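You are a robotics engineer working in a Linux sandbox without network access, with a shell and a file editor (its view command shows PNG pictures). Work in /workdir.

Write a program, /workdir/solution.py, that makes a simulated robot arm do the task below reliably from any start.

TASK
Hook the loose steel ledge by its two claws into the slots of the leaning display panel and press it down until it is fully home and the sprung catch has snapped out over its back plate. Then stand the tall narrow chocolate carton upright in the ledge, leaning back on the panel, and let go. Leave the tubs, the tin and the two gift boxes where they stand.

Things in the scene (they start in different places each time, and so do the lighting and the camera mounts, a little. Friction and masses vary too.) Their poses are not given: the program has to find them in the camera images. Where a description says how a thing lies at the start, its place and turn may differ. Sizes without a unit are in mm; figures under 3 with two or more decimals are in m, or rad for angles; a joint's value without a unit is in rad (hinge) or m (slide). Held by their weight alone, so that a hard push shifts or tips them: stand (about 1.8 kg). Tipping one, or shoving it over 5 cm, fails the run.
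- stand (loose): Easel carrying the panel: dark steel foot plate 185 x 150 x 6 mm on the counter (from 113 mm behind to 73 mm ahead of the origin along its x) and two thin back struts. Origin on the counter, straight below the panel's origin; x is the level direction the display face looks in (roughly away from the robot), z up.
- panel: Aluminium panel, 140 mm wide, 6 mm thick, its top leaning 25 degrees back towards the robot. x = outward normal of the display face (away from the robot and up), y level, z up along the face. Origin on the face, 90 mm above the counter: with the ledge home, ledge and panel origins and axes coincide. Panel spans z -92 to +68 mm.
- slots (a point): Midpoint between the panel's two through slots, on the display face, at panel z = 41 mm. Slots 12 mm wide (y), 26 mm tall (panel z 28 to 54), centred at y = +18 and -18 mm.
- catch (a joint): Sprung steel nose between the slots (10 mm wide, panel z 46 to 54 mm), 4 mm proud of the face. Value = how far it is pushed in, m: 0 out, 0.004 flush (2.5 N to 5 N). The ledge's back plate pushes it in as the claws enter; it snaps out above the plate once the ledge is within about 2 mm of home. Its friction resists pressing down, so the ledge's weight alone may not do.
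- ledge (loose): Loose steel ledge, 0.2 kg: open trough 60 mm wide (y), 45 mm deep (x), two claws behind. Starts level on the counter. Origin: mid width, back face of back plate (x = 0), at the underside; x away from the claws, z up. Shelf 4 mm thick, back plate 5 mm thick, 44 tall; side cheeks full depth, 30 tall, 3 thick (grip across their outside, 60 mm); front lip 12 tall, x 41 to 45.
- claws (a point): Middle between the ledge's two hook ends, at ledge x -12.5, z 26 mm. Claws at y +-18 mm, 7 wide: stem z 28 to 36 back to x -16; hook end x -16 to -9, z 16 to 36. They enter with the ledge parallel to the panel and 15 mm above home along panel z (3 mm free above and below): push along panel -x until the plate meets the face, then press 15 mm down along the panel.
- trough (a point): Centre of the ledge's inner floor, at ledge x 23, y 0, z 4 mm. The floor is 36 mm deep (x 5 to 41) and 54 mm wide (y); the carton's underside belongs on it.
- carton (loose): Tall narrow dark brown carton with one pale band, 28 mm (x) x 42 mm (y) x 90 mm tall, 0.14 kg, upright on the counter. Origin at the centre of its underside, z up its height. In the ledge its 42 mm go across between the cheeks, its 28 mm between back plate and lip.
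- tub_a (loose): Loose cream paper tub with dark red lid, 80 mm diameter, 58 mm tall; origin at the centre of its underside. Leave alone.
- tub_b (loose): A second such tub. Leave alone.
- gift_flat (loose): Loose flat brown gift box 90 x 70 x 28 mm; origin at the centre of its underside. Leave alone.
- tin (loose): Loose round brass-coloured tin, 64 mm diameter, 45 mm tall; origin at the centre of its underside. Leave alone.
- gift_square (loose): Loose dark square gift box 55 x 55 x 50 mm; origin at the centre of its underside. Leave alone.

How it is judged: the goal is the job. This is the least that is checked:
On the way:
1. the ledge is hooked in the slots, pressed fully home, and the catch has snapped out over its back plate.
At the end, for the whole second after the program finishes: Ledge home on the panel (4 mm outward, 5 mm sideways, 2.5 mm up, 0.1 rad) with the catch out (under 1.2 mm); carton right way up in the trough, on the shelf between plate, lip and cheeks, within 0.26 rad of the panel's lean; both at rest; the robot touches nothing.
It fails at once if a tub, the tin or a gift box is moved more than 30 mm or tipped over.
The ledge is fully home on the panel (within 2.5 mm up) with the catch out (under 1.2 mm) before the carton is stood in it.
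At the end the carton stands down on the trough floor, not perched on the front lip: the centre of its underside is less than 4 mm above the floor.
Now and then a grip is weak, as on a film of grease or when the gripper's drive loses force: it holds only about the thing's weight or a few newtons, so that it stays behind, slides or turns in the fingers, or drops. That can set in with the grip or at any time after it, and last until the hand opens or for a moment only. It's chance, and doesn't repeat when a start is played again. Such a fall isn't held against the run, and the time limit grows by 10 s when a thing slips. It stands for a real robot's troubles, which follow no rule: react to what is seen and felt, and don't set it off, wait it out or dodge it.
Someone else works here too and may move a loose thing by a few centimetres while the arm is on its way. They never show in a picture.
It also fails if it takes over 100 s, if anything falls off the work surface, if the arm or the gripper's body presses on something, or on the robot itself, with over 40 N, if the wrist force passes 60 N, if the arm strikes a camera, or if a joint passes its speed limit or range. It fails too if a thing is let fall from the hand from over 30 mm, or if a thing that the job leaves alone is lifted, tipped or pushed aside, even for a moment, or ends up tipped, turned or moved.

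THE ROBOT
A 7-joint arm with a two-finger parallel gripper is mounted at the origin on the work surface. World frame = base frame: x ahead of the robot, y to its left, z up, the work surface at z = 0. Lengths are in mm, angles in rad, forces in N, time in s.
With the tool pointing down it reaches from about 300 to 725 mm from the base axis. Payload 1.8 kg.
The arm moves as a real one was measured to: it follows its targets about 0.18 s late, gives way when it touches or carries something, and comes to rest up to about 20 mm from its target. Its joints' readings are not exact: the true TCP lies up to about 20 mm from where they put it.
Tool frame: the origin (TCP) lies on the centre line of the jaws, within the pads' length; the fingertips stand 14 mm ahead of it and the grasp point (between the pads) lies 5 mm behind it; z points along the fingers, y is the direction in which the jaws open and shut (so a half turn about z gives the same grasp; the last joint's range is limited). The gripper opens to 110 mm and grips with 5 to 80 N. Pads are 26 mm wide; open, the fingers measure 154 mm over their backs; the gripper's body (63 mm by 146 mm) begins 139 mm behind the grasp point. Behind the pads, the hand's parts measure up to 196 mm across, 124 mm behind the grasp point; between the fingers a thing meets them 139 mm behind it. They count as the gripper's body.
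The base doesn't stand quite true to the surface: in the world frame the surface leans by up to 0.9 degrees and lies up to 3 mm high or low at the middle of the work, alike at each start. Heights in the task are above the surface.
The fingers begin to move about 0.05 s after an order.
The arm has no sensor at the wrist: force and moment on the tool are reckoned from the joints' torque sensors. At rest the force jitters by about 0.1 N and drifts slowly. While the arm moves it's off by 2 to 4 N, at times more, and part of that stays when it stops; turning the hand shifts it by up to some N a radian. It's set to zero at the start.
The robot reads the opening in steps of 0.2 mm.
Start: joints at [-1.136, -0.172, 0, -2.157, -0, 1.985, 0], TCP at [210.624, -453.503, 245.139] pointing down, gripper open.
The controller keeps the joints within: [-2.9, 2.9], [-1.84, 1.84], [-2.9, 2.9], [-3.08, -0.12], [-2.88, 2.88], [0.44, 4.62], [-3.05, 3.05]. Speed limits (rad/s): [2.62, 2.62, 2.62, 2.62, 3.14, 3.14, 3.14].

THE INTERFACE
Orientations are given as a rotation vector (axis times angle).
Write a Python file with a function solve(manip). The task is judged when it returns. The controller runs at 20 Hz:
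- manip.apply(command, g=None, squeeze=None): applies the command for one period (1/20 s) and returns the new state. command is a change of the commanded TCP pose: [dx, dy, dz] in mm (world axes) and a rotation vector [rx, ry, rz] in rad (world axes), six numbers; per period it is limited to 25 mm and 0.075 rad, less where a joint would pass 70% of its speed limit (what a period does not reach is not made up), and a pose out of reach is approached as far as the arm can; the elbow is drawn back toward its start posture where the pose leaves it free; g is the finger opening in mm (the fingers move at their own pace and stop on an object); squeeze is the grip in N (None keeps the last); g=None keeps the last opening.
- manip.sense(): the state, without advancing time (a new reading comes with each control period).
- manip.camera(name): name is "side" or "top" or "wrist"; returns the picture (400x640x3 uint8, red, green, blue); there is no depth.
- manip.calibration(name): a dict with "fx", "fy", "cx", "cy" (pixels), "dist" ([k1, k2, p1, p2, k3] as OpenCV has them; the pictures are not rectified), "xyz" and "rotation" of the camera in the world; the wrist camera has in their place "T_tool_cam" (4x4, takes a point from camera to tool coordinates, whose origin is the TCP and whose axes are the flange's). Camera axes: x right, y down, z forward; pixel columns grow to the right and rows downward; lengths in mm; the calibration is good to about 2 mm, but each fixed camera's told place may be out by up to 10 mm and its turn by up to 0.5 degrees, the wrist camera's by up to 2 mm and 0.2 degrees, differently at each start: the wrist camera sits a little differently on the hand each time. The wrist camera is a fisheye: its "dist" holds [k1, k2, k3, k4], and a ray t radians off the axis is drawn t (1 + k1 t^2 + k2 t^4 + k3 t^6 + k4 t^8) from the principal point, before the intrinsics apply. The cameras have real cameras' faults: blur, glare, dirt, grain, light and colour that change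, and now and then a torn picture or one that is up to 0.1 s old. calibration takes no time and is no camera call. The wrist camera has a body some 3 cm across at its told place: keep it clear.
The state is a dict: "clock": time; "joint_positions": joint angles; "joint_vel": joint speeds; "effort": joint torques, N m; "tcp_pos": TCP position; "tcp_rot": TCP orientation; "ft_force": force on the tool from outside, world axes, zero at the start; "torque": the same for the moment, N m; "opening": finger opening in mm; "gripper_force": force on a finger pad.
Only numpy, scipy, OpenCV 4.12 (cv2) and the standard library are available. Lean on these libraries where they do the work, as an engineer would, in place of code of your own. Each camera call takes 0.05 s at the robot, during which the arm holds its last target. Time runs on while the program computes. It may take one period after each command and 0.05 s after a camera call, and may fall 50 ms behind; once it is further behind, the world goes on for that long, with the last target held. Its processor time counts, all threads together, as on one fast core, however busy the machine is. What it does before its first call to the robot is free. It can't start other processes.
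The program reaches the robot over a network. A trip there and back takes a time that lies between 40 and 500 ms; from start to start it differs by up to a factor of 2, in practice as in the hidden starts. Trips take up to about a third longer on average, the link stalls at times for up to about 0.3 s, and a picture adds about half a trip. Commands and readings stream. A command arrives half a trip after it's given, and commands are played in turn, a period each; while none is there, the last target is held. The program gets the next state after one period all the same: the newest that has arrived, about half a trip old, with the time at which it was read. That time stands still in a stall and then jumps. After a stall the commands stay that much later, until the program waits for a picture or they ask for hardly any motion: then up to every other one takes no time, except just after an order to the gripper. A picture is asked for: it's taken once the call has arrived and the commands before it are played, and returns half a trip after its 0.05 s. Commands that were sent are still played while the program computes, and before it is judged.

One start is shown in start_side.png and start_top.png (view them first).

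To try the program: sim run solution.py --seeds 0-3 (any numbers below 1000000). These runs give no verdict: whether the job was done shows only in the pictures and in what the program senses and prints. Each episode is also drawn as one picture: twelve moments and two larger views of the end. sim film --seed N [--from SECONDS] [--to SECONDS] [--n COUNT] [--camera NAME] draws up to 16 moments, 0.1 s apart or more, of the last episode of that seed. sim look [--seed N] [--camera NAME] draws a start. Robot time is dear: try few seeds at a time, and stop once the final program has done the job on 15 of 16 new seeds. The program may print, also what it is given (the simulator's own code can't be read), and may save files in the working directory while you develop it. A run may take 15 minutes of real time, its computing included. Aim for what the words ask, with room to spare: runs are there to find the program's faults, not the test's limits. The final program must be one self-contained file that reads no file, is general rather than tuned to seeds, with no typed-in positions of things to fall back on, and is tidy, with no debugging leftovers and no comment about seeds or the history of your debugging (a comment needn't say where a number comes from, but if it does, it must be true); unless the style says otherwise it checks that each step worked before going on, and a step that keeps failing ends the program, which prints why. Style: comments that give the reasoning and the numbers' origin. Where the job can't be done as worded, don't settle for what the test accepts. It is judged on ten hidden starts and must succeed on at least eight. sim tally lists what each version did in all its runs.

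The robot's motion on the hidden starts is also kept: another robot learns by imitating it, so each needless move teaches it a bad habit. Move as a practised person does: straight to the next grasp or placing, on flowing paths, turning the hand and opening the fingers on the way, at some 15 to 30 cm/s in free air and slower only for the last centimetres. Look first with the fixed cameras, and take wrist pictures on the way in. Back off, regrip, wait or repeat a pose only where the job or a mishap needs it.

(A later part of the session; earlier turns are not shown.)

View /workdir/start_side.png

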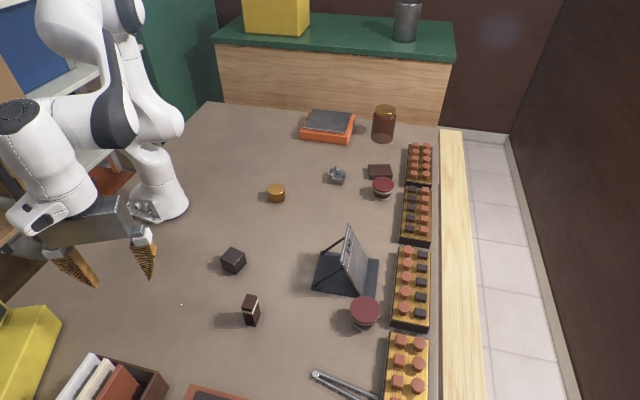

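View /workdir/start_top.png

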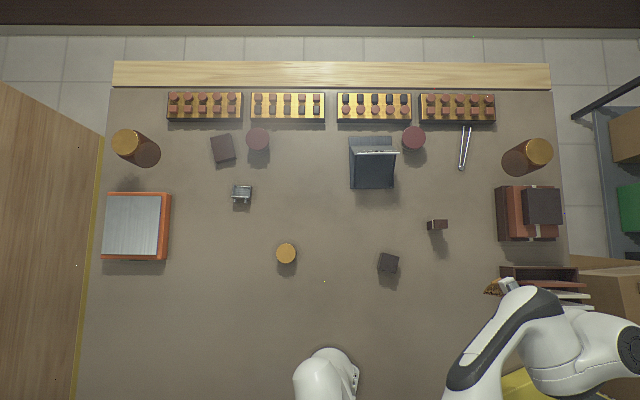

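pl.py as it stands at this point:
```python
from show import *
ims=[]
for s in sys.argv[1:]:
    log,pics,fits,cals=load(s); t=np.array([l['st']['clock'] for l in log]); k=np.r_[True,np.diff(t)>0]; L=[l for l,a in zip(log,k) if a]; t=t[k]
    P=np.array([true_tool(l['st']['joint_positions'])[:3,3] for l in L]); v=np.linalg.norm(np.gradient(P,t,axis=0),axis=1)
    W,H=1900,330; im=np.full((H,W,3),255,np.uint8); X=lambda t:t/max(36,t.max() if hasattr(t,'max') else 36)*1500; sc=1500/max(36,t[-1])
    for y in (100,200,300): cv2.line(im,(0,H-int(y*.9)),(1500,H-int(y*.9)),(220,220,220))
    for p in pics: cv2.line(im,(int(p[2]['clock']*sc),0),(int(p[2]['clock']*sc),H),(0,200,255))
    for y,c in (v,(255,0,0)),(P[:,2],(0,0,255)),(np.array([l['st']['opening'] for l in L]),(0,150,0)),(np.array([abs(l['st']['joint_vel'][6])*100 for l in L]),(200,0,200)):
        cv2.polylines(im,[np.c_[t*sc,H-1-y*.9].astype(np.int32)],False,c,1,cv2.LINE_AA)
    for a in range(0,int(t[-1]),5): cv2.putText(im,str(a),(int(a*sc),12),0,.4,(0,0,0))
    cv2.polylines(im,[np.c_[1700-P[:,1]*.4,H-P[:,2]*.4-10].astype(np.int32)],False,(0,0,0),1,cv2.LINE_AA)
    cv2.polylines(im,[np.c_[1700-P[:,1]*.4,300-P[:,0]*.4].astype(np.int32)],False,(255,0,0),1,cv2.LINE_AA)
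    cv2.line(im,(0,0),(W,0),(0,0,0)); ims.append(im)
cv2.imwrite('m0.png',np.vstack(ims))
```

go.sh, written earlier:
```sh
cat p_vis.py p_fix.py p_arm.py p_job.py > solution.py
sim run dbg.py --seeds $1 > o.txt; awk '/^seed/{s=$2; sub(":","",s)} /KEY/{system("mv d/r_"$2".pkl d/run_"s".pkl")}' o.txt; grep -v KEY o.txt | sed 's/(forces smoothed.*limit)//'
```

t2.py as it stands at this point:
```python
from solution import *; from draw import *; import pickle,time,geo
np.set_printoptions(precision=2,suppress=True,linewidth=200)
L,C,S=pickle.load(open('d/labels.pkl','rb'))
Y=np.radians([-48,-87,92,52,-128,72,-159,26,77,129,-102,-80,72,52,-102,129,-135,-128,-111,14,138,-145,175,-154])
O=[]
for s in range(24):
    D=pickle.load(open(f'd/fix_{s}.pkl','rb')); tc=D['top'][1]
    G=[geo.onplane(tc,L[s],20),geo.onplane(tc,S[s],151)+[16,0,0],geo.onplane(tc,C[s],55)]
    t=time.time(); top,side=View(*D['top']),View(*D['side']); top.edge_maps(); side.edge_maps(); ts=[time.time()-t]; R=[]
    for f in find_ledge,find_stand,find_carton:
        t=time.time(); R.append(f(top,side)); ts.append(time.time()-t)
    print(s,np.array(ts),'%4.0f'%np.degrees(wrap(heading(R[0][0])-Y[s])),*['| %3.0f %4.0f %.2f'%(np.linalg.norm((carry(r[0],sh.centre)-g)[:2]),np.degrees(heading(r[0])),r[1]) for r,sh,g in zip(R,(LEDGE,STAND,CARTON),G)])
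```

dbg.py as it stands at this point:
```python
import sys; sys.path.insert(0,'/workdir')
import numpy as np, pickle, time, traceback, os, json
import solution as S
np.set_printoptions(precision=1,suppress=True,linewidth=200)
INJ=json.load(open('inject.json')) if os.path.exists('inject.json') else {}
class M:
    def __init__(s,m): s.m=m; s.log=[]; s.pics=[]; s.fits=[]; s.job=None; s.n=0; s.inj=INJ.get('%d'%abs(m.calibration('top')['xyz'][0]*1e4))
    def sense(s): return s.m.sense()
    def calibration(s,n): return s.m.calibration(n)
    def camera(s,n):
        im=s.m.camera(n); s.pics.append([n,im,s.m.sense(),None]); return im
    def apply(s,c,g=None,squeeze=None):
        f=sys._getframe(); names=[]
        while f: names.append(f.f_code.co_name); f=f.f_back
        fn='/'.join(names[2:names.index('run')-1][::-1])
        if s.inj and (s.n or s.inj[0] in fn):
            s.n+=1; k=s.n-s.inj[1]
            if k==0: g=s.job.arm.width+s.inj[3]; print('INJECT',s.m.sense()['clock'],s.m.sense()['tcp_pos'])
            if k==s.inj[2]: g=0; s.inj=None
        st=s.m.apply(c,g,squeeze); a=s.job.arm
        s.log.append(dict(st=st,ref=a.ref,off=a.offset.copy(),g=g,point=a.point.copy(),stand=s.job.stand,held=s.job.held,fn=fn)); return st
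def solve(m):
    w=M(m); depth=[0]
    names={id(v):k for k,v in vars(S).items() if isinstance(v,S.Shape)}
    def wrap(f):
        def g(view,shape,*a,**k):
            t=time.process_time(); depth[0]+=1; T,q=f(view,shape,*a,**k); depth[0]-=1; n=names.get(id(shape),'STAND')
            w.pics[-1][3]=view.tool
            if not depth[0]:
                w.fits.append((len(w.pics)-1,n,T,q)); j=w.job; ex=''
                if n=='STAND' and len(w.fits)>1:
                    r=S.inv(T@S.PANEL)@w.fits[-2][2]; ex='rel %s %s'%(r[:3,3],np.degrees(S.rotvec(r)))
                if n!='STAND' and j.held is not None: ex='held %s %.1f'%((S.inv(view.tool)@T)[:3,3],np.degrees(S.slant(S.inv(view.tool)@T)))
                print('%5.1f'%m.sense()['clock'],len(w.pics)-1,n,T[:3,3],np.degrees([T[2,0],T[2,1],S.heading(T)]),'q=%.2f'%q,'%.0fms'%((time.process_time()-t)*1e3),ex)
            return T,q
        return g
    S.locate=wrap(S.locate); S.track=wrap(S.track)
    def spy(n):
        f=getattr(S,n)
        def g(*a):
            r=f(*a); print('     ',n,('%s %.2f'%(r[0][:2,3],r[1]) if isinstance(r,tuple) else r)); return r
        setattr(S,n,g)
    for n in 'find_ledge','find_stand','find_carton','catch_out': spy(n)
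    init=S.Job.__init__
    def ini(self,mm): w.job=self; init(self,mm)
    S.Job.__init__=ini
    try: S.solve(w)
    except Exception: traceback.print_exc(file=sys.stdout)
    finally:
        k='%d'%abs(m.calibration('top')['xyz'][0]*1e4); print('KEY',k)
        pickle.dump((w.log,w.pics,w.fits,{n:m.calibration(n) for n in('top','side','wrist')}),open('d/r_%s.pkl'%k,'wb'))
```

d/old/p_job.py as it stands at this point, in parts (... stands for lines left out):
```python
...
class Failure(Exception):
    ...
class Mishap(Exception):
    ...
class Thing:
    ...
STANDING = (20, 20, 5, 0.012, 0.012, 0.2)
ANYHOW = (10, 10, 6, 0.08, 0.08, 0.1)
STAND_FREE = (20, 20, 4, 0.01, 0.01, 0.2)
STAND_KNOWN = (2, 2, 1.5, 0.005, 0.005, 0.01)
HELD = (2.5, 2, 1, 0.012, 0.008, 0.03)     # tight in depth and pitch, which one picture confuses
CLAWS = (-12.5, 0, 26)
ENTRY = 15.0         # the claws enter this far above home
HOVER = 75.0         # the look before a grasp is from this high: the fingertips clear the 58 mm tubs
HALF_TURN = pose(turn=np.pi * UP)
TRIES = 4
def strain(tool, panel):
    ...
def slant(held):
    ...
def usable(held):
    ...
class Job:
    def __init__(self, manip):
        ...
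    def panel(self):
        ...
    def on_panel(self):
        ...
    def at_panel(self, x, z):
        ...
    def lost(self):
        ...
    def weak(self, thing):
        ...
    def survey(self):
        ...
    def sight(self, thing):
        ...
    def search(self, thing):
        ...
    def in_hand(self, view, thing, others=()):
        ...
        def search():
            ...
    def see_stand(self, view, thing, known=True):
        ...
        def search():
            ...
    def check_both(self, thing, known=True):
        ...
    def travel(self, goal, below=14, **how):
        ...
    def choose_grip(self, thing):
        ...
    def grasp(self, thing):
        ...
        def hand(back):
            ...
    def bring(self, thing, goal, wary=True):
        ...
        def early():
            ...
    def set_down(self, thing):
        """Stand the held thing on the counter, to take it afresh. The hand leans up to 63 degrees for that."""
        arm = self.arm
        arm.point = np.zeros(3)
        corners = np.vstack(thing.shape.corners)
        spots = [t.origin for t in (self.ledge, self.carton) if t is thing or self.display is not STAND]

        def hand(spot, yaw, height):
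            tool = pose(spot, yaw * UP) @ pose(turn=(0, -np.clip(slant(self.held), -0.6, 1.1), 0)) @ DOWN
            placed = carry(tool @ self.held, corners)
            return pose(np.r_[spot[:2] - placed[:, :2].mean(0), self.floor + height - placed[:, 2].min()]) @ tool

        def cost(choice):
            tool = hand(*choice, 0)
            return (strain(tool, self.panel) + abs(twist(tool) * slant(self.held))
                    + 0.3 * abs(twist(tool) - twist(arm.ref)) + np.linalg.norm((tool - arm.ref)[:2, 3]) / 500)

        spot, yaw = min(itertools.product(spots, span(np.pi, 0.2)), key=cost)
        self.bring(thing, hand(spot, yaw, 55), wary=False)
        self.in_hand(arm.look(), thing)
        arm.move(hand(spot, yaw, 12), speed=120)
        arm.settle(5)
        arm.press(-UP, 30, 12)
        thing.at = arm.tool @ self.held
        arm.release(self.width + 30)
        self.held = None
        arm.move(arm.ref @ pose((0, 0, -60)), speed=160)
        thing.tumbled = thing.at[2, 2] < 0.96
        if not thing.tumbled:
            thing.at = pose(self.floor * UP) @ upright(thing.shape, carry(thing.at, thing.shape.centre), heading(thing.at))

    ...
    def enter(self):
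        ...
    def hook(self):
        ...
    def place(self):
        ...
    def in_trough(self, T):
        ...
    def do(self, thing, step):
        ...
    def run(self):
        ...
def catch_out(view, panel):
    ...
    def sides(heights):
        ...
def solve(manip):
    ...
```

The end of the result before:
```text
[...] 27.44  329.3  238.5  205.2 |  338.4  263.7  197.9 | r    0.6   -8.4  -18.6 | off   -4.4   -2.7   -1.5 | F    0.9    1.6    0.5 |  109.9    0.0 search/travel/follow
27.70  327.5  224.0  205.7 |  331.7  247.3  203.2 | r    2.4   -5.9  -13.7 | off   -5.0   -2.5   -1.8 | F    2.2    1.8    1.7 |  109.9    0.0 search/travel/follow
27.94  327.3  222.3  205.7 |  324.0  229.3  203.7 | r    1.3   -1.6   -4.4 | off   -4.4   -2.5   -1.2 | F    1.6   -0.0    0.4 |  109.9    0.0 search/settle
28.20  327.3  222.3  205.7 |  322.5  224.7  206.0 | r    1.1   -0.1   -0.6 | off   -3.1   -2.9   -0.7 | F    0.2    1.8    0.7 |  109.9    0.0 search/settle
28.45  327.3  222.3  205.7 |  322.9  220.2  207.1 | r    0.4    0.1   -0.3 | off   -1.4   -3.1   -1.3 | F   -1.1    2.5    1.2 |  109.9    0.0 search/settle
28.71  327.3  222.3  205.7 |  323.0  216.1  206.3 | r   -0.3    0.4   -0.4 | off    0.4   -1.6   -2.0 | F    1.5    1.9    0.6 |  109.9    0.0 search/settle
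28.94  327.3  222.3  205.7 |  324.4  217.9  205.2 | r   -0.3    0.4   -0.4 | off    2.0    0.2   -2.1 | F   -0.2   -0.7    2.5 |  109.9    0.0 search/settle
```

```bash
cd /workdir && sed -i 's/arm.press(-UP, 30, 12)/arm.press(-UP, 45, 12)/' p_job.py && python - <<'E'
import pickle,json
k=lambda s:'%d'%abs(pickle.load(open(f'd/fix_{s}.pkl','rb'))['top'][1]['xyz'][0]*1e4)
json.dump({k(15):['enter/move',3,'weak'],k(16):['place/bring',12,'weak']},open('inject.json','w'))
s=open('dbg.py').read()
s=s.replace("        if s.inj and (s.n or","""        if s.inj and s.inj[2]=='weak':
            if s.n or s.inj[0] in fn: s.n+=1
            if s.n==s.inj[1]: squeeze=5; print('INJECT weak',s.m.sense()['clock'])
            if s.n>s.inj[1] and g: s.inj=None
        elif s.inj and (s.n or""")
s=s.replace("; a=s.job.arm\n","; a=s.job.arm\n        if s.inj and s.inj[2]=='weak' and s.n>=s.inj[1]: st=dict(st,gripper_force=st['gripper_force']*10)\n")
open('dbg.py','w').write(s)
E
sh go.sh 15-19; python pl.py 15 16 17 18 19
```

View /workdir/m0.png

```text
seed 15: ran (40.0 s, 1.07 s of it while the program computed)
  peaks : {'wrist_N': 18.15, 'joint_speed': 0.53}
  printed:
          find_ledge [519.9 242.1] 2.70
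          find_stand [544.2  64.5] 1.56
          find_carton [ 375. -192.] 2.73
      5.4 2 LEDGE [526.  234.8   9.8] [ -0.8   0.  131.2] q=0.68 75ms 
     10.9 3 LEDGE [577.9  54.5 171.7] [ 23.   -1.2 -15.8] q=0.75 14ms held [-18.8  -0.7  19.4] 0.4
     10.9 3 STAND [546.8  61.5   8.1] [  0.    0.3 -16. ] q=0.79 59ms rel [60.   2.6 53.1] [-1.2  1.4  0.8]
    INJECT weak 10.9417
     13.3 4 LEDGE [564.1  55.  123.6] [ 22.8  -0.4 -15.2] q=0.77 15ms held [-18.8  -0.7  19.3] 0.5
     13.3 4 STAND [548.1  61.7   8.7] [  0.2   0.5 -15.9] q=0.82 10ms rel [26.5 -1.1 15. ] [-0.5  1.8  1. ]
     16.5 5 LEDGE [594.3  47.1  85.4] [ 57.2  -0.2 -15.8] q=0.71 87ms held [18.7 -0.9 43.4] -67.9
     16.5 5 STAND [548.   61.2   8.6] [  0.2   0.4 -15.9] q=0.76 12ms rel [ 38.5  -0.2 -32.8] [ -0.3 -68.3   0.6]
    17.7 s, ledge: the ledge is not hooked
    18.5 s, ledge: it has slipped out of the fingers
     19.8 6 LEDGE [546.1  61.9  99.8] [ 18.    0.6 -16.2] q=0.80 14ms 
     21.1 7 LEDGE [547.6  61.6  97.6] [ 18.5   1.  -16.2] q=0.79 67ms 
     25.0 8 LEDGE [548.   61.2  96.8] [ 18.7   0.7 -15.8] q=0.73 19ms held [-15.8  -1.1  23.4] -4.1
     25.0 8 STAND [548.8  61.6   7.6] [  0.6   0.6 -15.9] q=0.77 18ms rel [-0.   0.4 -0.9] [0.1 6.6 0. ]
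          catch_out True
     28.0 9 CARTON [ 378.8 -200.     6.5] [ 0.1  0.  -4.2] q=0.79 47ms 
     32.4 10 CARTON [558.3  55.8 170. ] [ 23.2  -0.4 -16. ] q=0.70 10ms held [ 4.3 -0.  69.6] -1.0
     32.4 10 STAND [547.2  63.2   8.6] [  0.7   0.6 -15.9] q=0.78 16ms rel [43.3 -2.4 58.4] [-1.   1.8  0.4]
     37.0 11 CARTON [563.6  58.3 109.8] [ 24.7   0.2 -15.5] q=0.64 69ms held [ 3.9 -0.6 69.8] -0.9
     37.0 11 STAND [548.1  62.2   7.9] [  0.4   0.6 -15.8] q=0.77 23ms rel [20.1  1.6  3.6] [-0.2 -0.1  0.4]
     38.6 12 CARTON [561.8  58.2 109.7] [ 24.2   0.4 -15.8] q=0.71 15ms 
    Done: the ledge is home and the carton stands in it.
seed 16: ran (27.17 s, 0.66 s of it while the program computed)
  peaks : {'wrist_N': 26.35, 'joint_speed': 0.46}; upsets: ['ledge was moved 20 mm at 2.0 s']
  printed:
          find_ledge [ 493.9 -294.1] 4.03
          find_stand [504.6  91.1] 1.44
          find_carton [550. 284.] 2.84
      3.3 2 LEDGE [ 523.6 -293.3    5.6] [   0.    -0.  -136.5] q=0.78 68ms 
      4.3 3 LEDGE [ 524.1 -292.4    5.6] [   0.1    0.2 -136.5] q=0.82 65ms 
      9.2 4 LEDGE [545.   88.  169.6] [22.6 -0.5 -4.4] q=0.74 10ms held [-21.   -0.1  19. ] 0.3
      9.2 4 STAND [515.5  99.8   7.5] [ 0.4  0.5 -5.4] q=0.80 57ms rel [59.2 -7.5 51.8] [-0.5  2.2  1.4]
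     10.7 5 LEDGE [529.6  97.5 122.3] [22.9 -0.1 -4.7] q=0.73 13ms held [-21.1   0.1  19.2] 0.3
     10.7 5 STAND [515.5  99.3   7.2] [ 0.4  0.5 -5.6] q=0.85 10ms rel [24.2  0.6 16.3] [-0.2  1.9  1. ]
     13.4 6 LEDGE [515.6  95.7  95.9] [24.  -0.5 -5.5] q=0.63 84ms held [-21.6  -0.1  19.4] 1.1
     13.4 6 STAND [515.6  98.9   7.1] [ 0.4  0.4 -5.6] q=0.78 12ms rel [ 0.4 -2.6 -1.5] [-0.8  0.6  0.4]
          catch_out True
     16.2 7 CARTON [561.3 290.9   8.7] [ 0.7 -0.1 67.2] q=0.82 68ms 
    INJECT weak 18.475
     20.2 8 CARTON [525.9  92.8 170.1] [22.9 -0.  -5.2] q=0.66 97ms held [ 2.8  2.5 69.8] -1.0
     20.2 8 STAND [515.   98.5   6.4] [ 1.1  0.3 -5.4] q=0.71 22ms rel [44.1 -3.8 60.4] [-0.2  2.5  0.3]
     24.1 9 CARTON [529.6  94.4 110.3] [24.1  0.5 -4.9] q=0.70 9ms held [-0.1  2.1 70.3] 0.5
     24.1 9 STAND [515.6  99.1   5.9] [ 0.3  0.2 -5.5] q=0.68 16ms rel [19.6 -2.9  6.7] [0.4 0.5 0.4]
     25.8 10 CARTON [529.1  94.1 109.9] [24.   0.3 -5.7] q=0.72 17ms 
    Done: the ledge is home and the carton stands in it.
seed 17: ran (30.61 s, 0.98 s of it while the program computed)
  peaks : {'wrist_N': 14.18, 'joint_speed': 0.6}
  printed:
          find_ledge [512.5 328.7] 3.79
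          find_stand [564.6 -60.9] 1.65
          find_carton [ 521. -286.] 2.73
      5.9 2 LEDGE [530.3 320.2   8.5] [  -0.4    0.3 -130.9] q=0.70 75ms 
     11.2 3 LEDGE [601.8 -66.8 170.5] [22.4 -0.4 -4.4] q=0.78 12ms held [-21.5   0.5  15.9] 1.4
     11.2 3 STAND [581.  -74.7   8.3] [ 0.2  0.3 -4.9] q=0.81 64ms rel [49.2 10.4 56.6] [-0.4  2.2  0.8]
     12.9 4 LEDGE [595.5 -76.  122.6] [22.8 -0.1 -5.3] q=0.77 11ms held [-21.6   0.5  15.9] 1.4
     12.9 4 STAND [581.5 -74.    8. ] [ 0.4  0.3 -5. ] q=0.80 11ms rel [23.8 -0.2 16. ] [-0.5  1.9 -0.1]
     16.1 5 LEDGE [581.6 -72.9  96.5] [23.9  0.5 -5.1] q=0.75 12ms held [-21.7   0.4  15.7] 1.7
     16.1 5 STAND [581.3 -73.6   7.4] [ 0.3  0.4 -5. ] q=0.74 10ms rel [ 0.2  1.4 -1.2] [ 0.   0.6 -0.1]
          catch_out True
     19.0 6 CARTON [ 536.3 -303.8    4. ] [ 0.5 -0.4  7.6] q=0.74 49ms 
     24.1 7 CARTON [595.1 -78.3 169. ] [22.7 -0.  -3.8] q=0.80 10ms held [ 1.8  1.5 69.8] -0.5
     24.1 7 STAND [581.7 -74.5   7.3] [ 0.4  0.3 -4.9] q=0.79 14ms rel [43.6 -1.8 58.7] [0.2 2.1 1.2]
     27.4 8 CARTON [598.4 -75.6 107. ] [23.5  0.3 -4.3] q=0.78 9ms held [ 1.7  1.5 69.7] -0.5
     27.4 8 STAND [582.2 -74.5   6.9] [ 0.2  0.3 -4.9] q=0.77 16ms rel [19.2  0.8  2. ] [0.3 1.  0.5]
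     29.2 9 CARTON [597.  -75.8 107.3] [23.3  0.4 -4.5] q=0.76 11ms 
    Done: the ledge is home and the carton stands in it.
seed 18: ran (97.12 s, 4.06 s of it while the program computed)
  peaks : {'wrist_N': 11.19, 'joint_speed': 0.47}; upsets: ['ledge was moved 35 mm at 4.3 s']
  printed:
          find_ledge [478.6 214.8] 4.05
          find_stand [548.2 -39.5] 1.54
          find_carton [ 469. -283.] 2.88
      5.9 2 LEDGE [513.  229.7   8.9] [  -0.4   -0.1 -112.7] q=0.69 84ms 
      7.2 3 LEDGE [513.5 229.5   8.7] [  -0.1    0.1 -113.1] q=0.69 64ms 
     12.0 4 LEDGE [586.  -55.7 166.9] [ 23.   -0.8 -16.7] q=0.60 87ms held [-23.6   0.8  19. ] 0.6
     12.0 4 STAND [549.1 -47.9   6.7] [  0.3   0.  -14.8] q=0.81 51ms rel [64.5  2.  47.2] [-1.5  1.6 -1.3]
     14.0 5 LEDGE [564.3 -49.   97.2] [ 26.   -1.3 -14.5] q=0.71 115ms held [-32.7  -3.   40.5] -2.8
     14.0 5 STAND [547.7 -46.7   5.3] [ -0.3   0.2 -14.7] q=0.73 11ms rel [15.5  2.3 -5.1] [-1.2 -2.3  0.8]
     16.0 6 LEDGE [567.6 -53.1 123.2] [ 23.7   0.5 -15.6] q=0.66 11ms held [-32.1  -1.9  38.8] -2.5
     16.0 6 STAND [549.3 -46.9   7. ] [  0.2   0.3 -14.8] q=0.79 10ms rel [28.9 -0.7 15.4] [-0.1  0.8 -0.8]
     19.3 7 LEDGE [550.8 -46.7  83.6] [ 23.6   0.  -14.1] q=0.58 119ms held [-33.2  -2.9  41. ] -2.1
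     19.4 7 STAND [549.9 -46.9   7.4] [  0.4   0.3 -14.8] q=0.57 79ms rel [ -4.7   0.8 -13.1] [0.  1.  0.7]
          catch_out True
     22.3 8 CARTON [ 468.9 -292.3    3.7] [-0.2  0.  90.5] q=0.71 43ms 
     26.8 9 CARTON [561.9 -49.7 167.5] [ 22.5  -0.1 -15.3] q=0.65 102ms held [ 0.2 -0.8 69.3] 0.3
     26.9 9 STAND [550.9 -46.4   6.3] [ -0.2   0.3 -14.8] q=0.41 131ms rel [40.   0.3 59.9] [-0.5  1.7 -0.3]
     27.2 10 CARTON [562.2 -50.3 170.1] [ 22.8  -0.1 -15.3] q=0.66 8ms held [ 0.2 -0.8 69.3] 0.3
     27.2 10 STAND [549.8 -46.7   6.3] [  0.5   0.3 -14.7] q=0.45 121ms rel [44.2  0.4 60.7] [-0.5  2.1 -0.4]
     27.5 11 CARTON [562.  -50.2 169.9] [ 22.8  -0.  -15.4] q=0.67 11ms held [ 0.2 -0.9 69.3] 0.3
     27.6 11 STAND [549.8 -46.7   6.4] [  0.6   0.3 -14.7] q=0.43 105ms rel [44.1  0.4 60.5] [-0.5  2.1 -0.5]
    27.5 s, carton: the stand cannot be made out
     30.1 12 CARTON [500.4 209.1  61.9] [-0.7  1.5 10.2] q=0.75 9ms held [ 0.4 -0.9 69.1] 0.0
     35.6 13 CARTON [503.8 209.4   8.4] [ 0.9  0.1 10.3] q=0.82 45ms 
     40.7 14 CARTON [553.7 -49.7 157.6] [ 14.6  -0.5 -13.8] q=0.71 90ms held [-5.3  0.8 75.1] 7.6
     40.9 14 STAND [551.1 -47.5   5.8] [ -0.    0.2 -14.6] q=0.39 159ms rel [28.8 -0.9 54.8] [-0.4 10.2  1. ]
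     41.1 15 CARTON [554.1 -49.3 158.3] [ 14.6  -0.7 -13.8] q=0.73 11ms held [-5.5  0.7 75.2] 7.8
     41.3 15 STAND [550.9 -47.4   6.1] [ -0.1   0.3 -14.6] q=0.39 143ms rel [29.3 -0.4 54.9] [-0.6 10.2  1. ]
     41.5 16 CARTON [554.1 -49.4 158.2] [ 14.6  -0.6 -13.8] q=0.73 13ms held [-5.5  0.7 75.2] 7.7
     41.6 16 STAND [550.8 -47.5   6. ] [ -0.1   0.2 -14.5] q=0.39 165ms rel [29.4 -0.5 54.9] [-0.6 10.2  1. ]
    41.5 s, carton: the stand cannot be made out
     44.2 17 CARTON [502.7 203.7  61.2] [-0.5 -0.5  9.9] q=0.76 7ms held [-5.3  0.6 75.6] 7.4
     49.4 18 CARTON [503.3 207.9   8.1] [ 0.9  0.1 10.7] q=0.79 49ms 
     54.2 19 CARTON [559.5 -50.4 167.6] [ 22.3  -0.3 -13.3] q=0.63 117ms held [ 1.9  0.3 70.8] -0.4
     54.3 19 STAND [549.9 -47.1   6.9] [  0.5   0.3 -14.8] q=0.43 174ms rel [40.2  0.1 59.2] [0.1 2.5 1.6]
     54.6 20 CARTON [560.  -50.3 168.4] [ 22.4  -0.4 -13.3] q=0.62 74ms held [ 1.9  0.3 70.8] -0.4
     54.7 20 STAND [550.  -47.    6.9] [  0.1   0.3 -14.8] q=0.43 104ms rel [40.1  0.2 60.2] [-0.   2.1  1.6]
     55.0 21 CARTON [560.  -50.4 168.5] [ 22.4  -0.4 -13.6] q=0.62 61ms held [ 2.   0.3 70.7] -0.4
     55.1 21 STAND [550.  -47.1   7. ] [  0.1   0.3 -14.8] q=0.43 95ms rel [40.1  0.1 60.2] [-0.2  2.1  1.4]
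    55.0 s, carton: the stand cannot be made out
     57.6 22 CARTON [503.8 204.   61.6] [-0.1 -0.1 11. ] q=0.73 17ms held [ 2.4  0.1 70.3] -0.9
     63.6 23 CARTON [504.3 207.6   7.8] [ 0.9  0.1 11.5] q=0.81 72ms 
     69.1 24 CARTON [558.9 -51.3 169.5] [ 22.5  -0.5 -13.8] q=0.68 15ms held [ 7.7  0.6 67.9] -0.3
     69.3 24 STAND [550.2 -47.2   6.5] [  0.2   0.2 -14.7] q=0.50 163ms rel [39.9 -1.1 61.9] [-0.3  2.1  1.1]
     69.6 25 CARTON [559.7 -50.7 170.4] [ 22.6  -0.6 -13.6] q=0.70 16ms held [ 7.7  0.6 67.9] -0.3
     69.6 25 STAND [550.1 -47.    6.9] [ -0.1   0.3 -14.7] q=0.51 116ms rel [40.1 -0.3 62.4] [-0.4  1.7  1.4]
     74.2 26 CARTON [571.7 -53.7  98.2] [ 23.4  -0.2 -14.7] q=0.66 10ms held [ 8.2  0.4 67.5] -0.7
     74.3 26 STAND [550.5 -46.7   6.1] [  0.6   0.1 -14.6] q=0.45 125ms rel [21.9 -1.4 -8.1] [-0.2  1.5  0. ]
     74.6 27 CARTON [572.6 -52.8  98.3] [ 23.4  -0.2 -14.5] q=0.66 13ms held [ 8.2  0.4 67.5] -0.7
     74.7 27 STAND [550.1 -46.9   6.8] [  0.4   0.4 -14.7] q=0.44 133ms rel [22.2  0.6 -8.9] [-0.5  1.3  0.4]
     75.0 28 CARTON [572.6 -52.9  98.4] [ 23.4  -0.2 -14.5] q=0.66 15ms held [ 8.2  0.4 67.5] -0.7
     75.1 28 STAND [550.3 -46.9   6.6] [  0.5   0.3 -14.7] q=0.45 123ms rel [22.3  0.3 -8.7] [-0.4  1.4  0.3]
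    75.0 s, carton: the stand cannot be made out
     77.7 29 CARTON [506.3 207.1  60.4] [ 0.1  0.2 10.6] q=0.77 9ms held [ 8.   0.5 67.4] -0.7
     82.7 30 CARTON [502.5 207.6   8.3] [ 0.9  0.  11.3] q=0.81 52ms 
     88.0 31 CARTON [560.2 -50.5 168.2] [ 22.2   0.2 -14.6] q=0.65 64ms held [ 3.8 -0.1 69.1] -0.3
     88.2 31 STAND [550.1 -47.4   6.2] [ -0.1   0.3 -14.7] q=0.42 152ms rel [39.6  0.5 61.1] [-0.   2.   0.2]
     88.5 32 CARTON [560.8 -50.1 169.1] [ 22.3   0.  -14.5] q=0.65 109ms held [ 3.8  0.  69.1] -0.3
     88.7 32 STAND [550.5 -47.3   5.8] [ -0.2   0.4 -14.8] q=0.44 148ms rel [40.1  1.  62.2] [-0.2  1.8  0.4]
     89.0 33 CARTON [560.8 -50.1 169. ] [ 22.3  -0.  -14.5] q=0.65 70ms held [ 3.8  0.  69.1] -0.3
     89.1 33 STAND [550.4 -47.2   5.7] [ -0.2   0.4 -14.7] q=0.43 102ms rel [40.1  0.9 62.2] [-0.2  1.8  0.4]
    89.0 s, carton: the stand cannot be made out
     91.6 34 CARTON [500.5 202.9  60.9] [-0.4  0.1 10.8] q=0.78 8ms held [ 4.1 -0.2 68.7] -0.6
    Stopped: no time is left for the carton
seed 19: ran (31.88 s, 0.96 s of it while the program computed)
  peaks : {'wrist_N': 12.37, 'joint_speed': 0.4}
  printed:
          find_ledge [391.9 409.6] 3.60
          find_stand [628.2 -43.5] 1.65
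          find_carton [ 495. -255.] 2.56
      6.3 2 LEDGE [390.6 402.4   7.7] [ 0.3  0.1 13.2] q=0.66 111ms 
     11.7 3 LEDGE [659.8 -50.3 171.8] [ 23.4   0.4 -17.1] q=0.80 27ms held [-20.9  -0.5  18.4] -1.0
     11.8 3 STAND [624.8 -56.3   7.6] [  0.4   0.3 -15.7] q=0.78 98ms rel [61.3 16.2 53. ] [-0.5  1.3 -1.2]
     14.4 4 LEDGE [640.  -62.5 120.9] [ 23.   -0.3 -15.7] q=0.72 12ms held [-21.   -0.4  18.8] -1.0
     14.4 4 STAND [625.7 -56.1   7.9] [  0.5   0.4 -15.5] q=0.74 14ms rel [24.6 -1.5 13.6] [-0.7  1.8  0.1]
     18.0 5 LEDGE [624.7 -56.   97. ] [ 24.1   0.1 -15.1] q=0.70 17ms held [-21.2  -0.5  18.7] -0.6
     18.0 5 STAND [625.3 -56.1   7.8] [  0.6   0.4 -15.3] q=0.71 16ms rel [ 0.   0.6 -0.9] [-0.2  0.7  0.3]
          catch_out True
     20.8 6 CARTON [ 490.3 -270.2    4.6] [0.7 0.1 9. ] q=0.81 50ms 
     25.5 7 CARTON [634.8 -60.5 170.6] [ 23.7   0.  -14.8] q=0.71 15ms held [ 4.5  0.8 69.9] -1.8
     25.5 7 STAND [624.9 -56.6   6.8] [  1.3   0.3 -15.3] q=0.69 23ms rel [44.  -0.2 60.6] [-0.1  1.8  0.6]
     28.8 8 CARTON [640.7 -61.9 107.6] [ 23.9  -0.5 -14.5] q=0.72 11ms held [ 2.9  1.5 70.2] -0.9
     28.9 8 STAND [625.8 -56.7   6.2] [  0.6   0.4 -15.3] q=0.62 109ms rel [19.8 -0.5  3.1] [-0.5  0.9  1.1]
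     30.5 9 CARTON [638.3 -62.7 107.2] [ 22.8  -0.2 -15.4] q=0.68 10ms 
    Done: the ledge is home and the carton stands in it.
seed 15 drawn, picture: /workdir/pics/film_57_15.png
seed 16 drawn, picture: /workdir/pics/film_57_16.png
seed 17 drawn, picture: /workdir/pics/film_57_17.png
seed 18 drawn, picture: /workdir/pics/film_57_18.png
seed 19 drawn, picture: /workdir/pics/film_57_19.png
5 run
```

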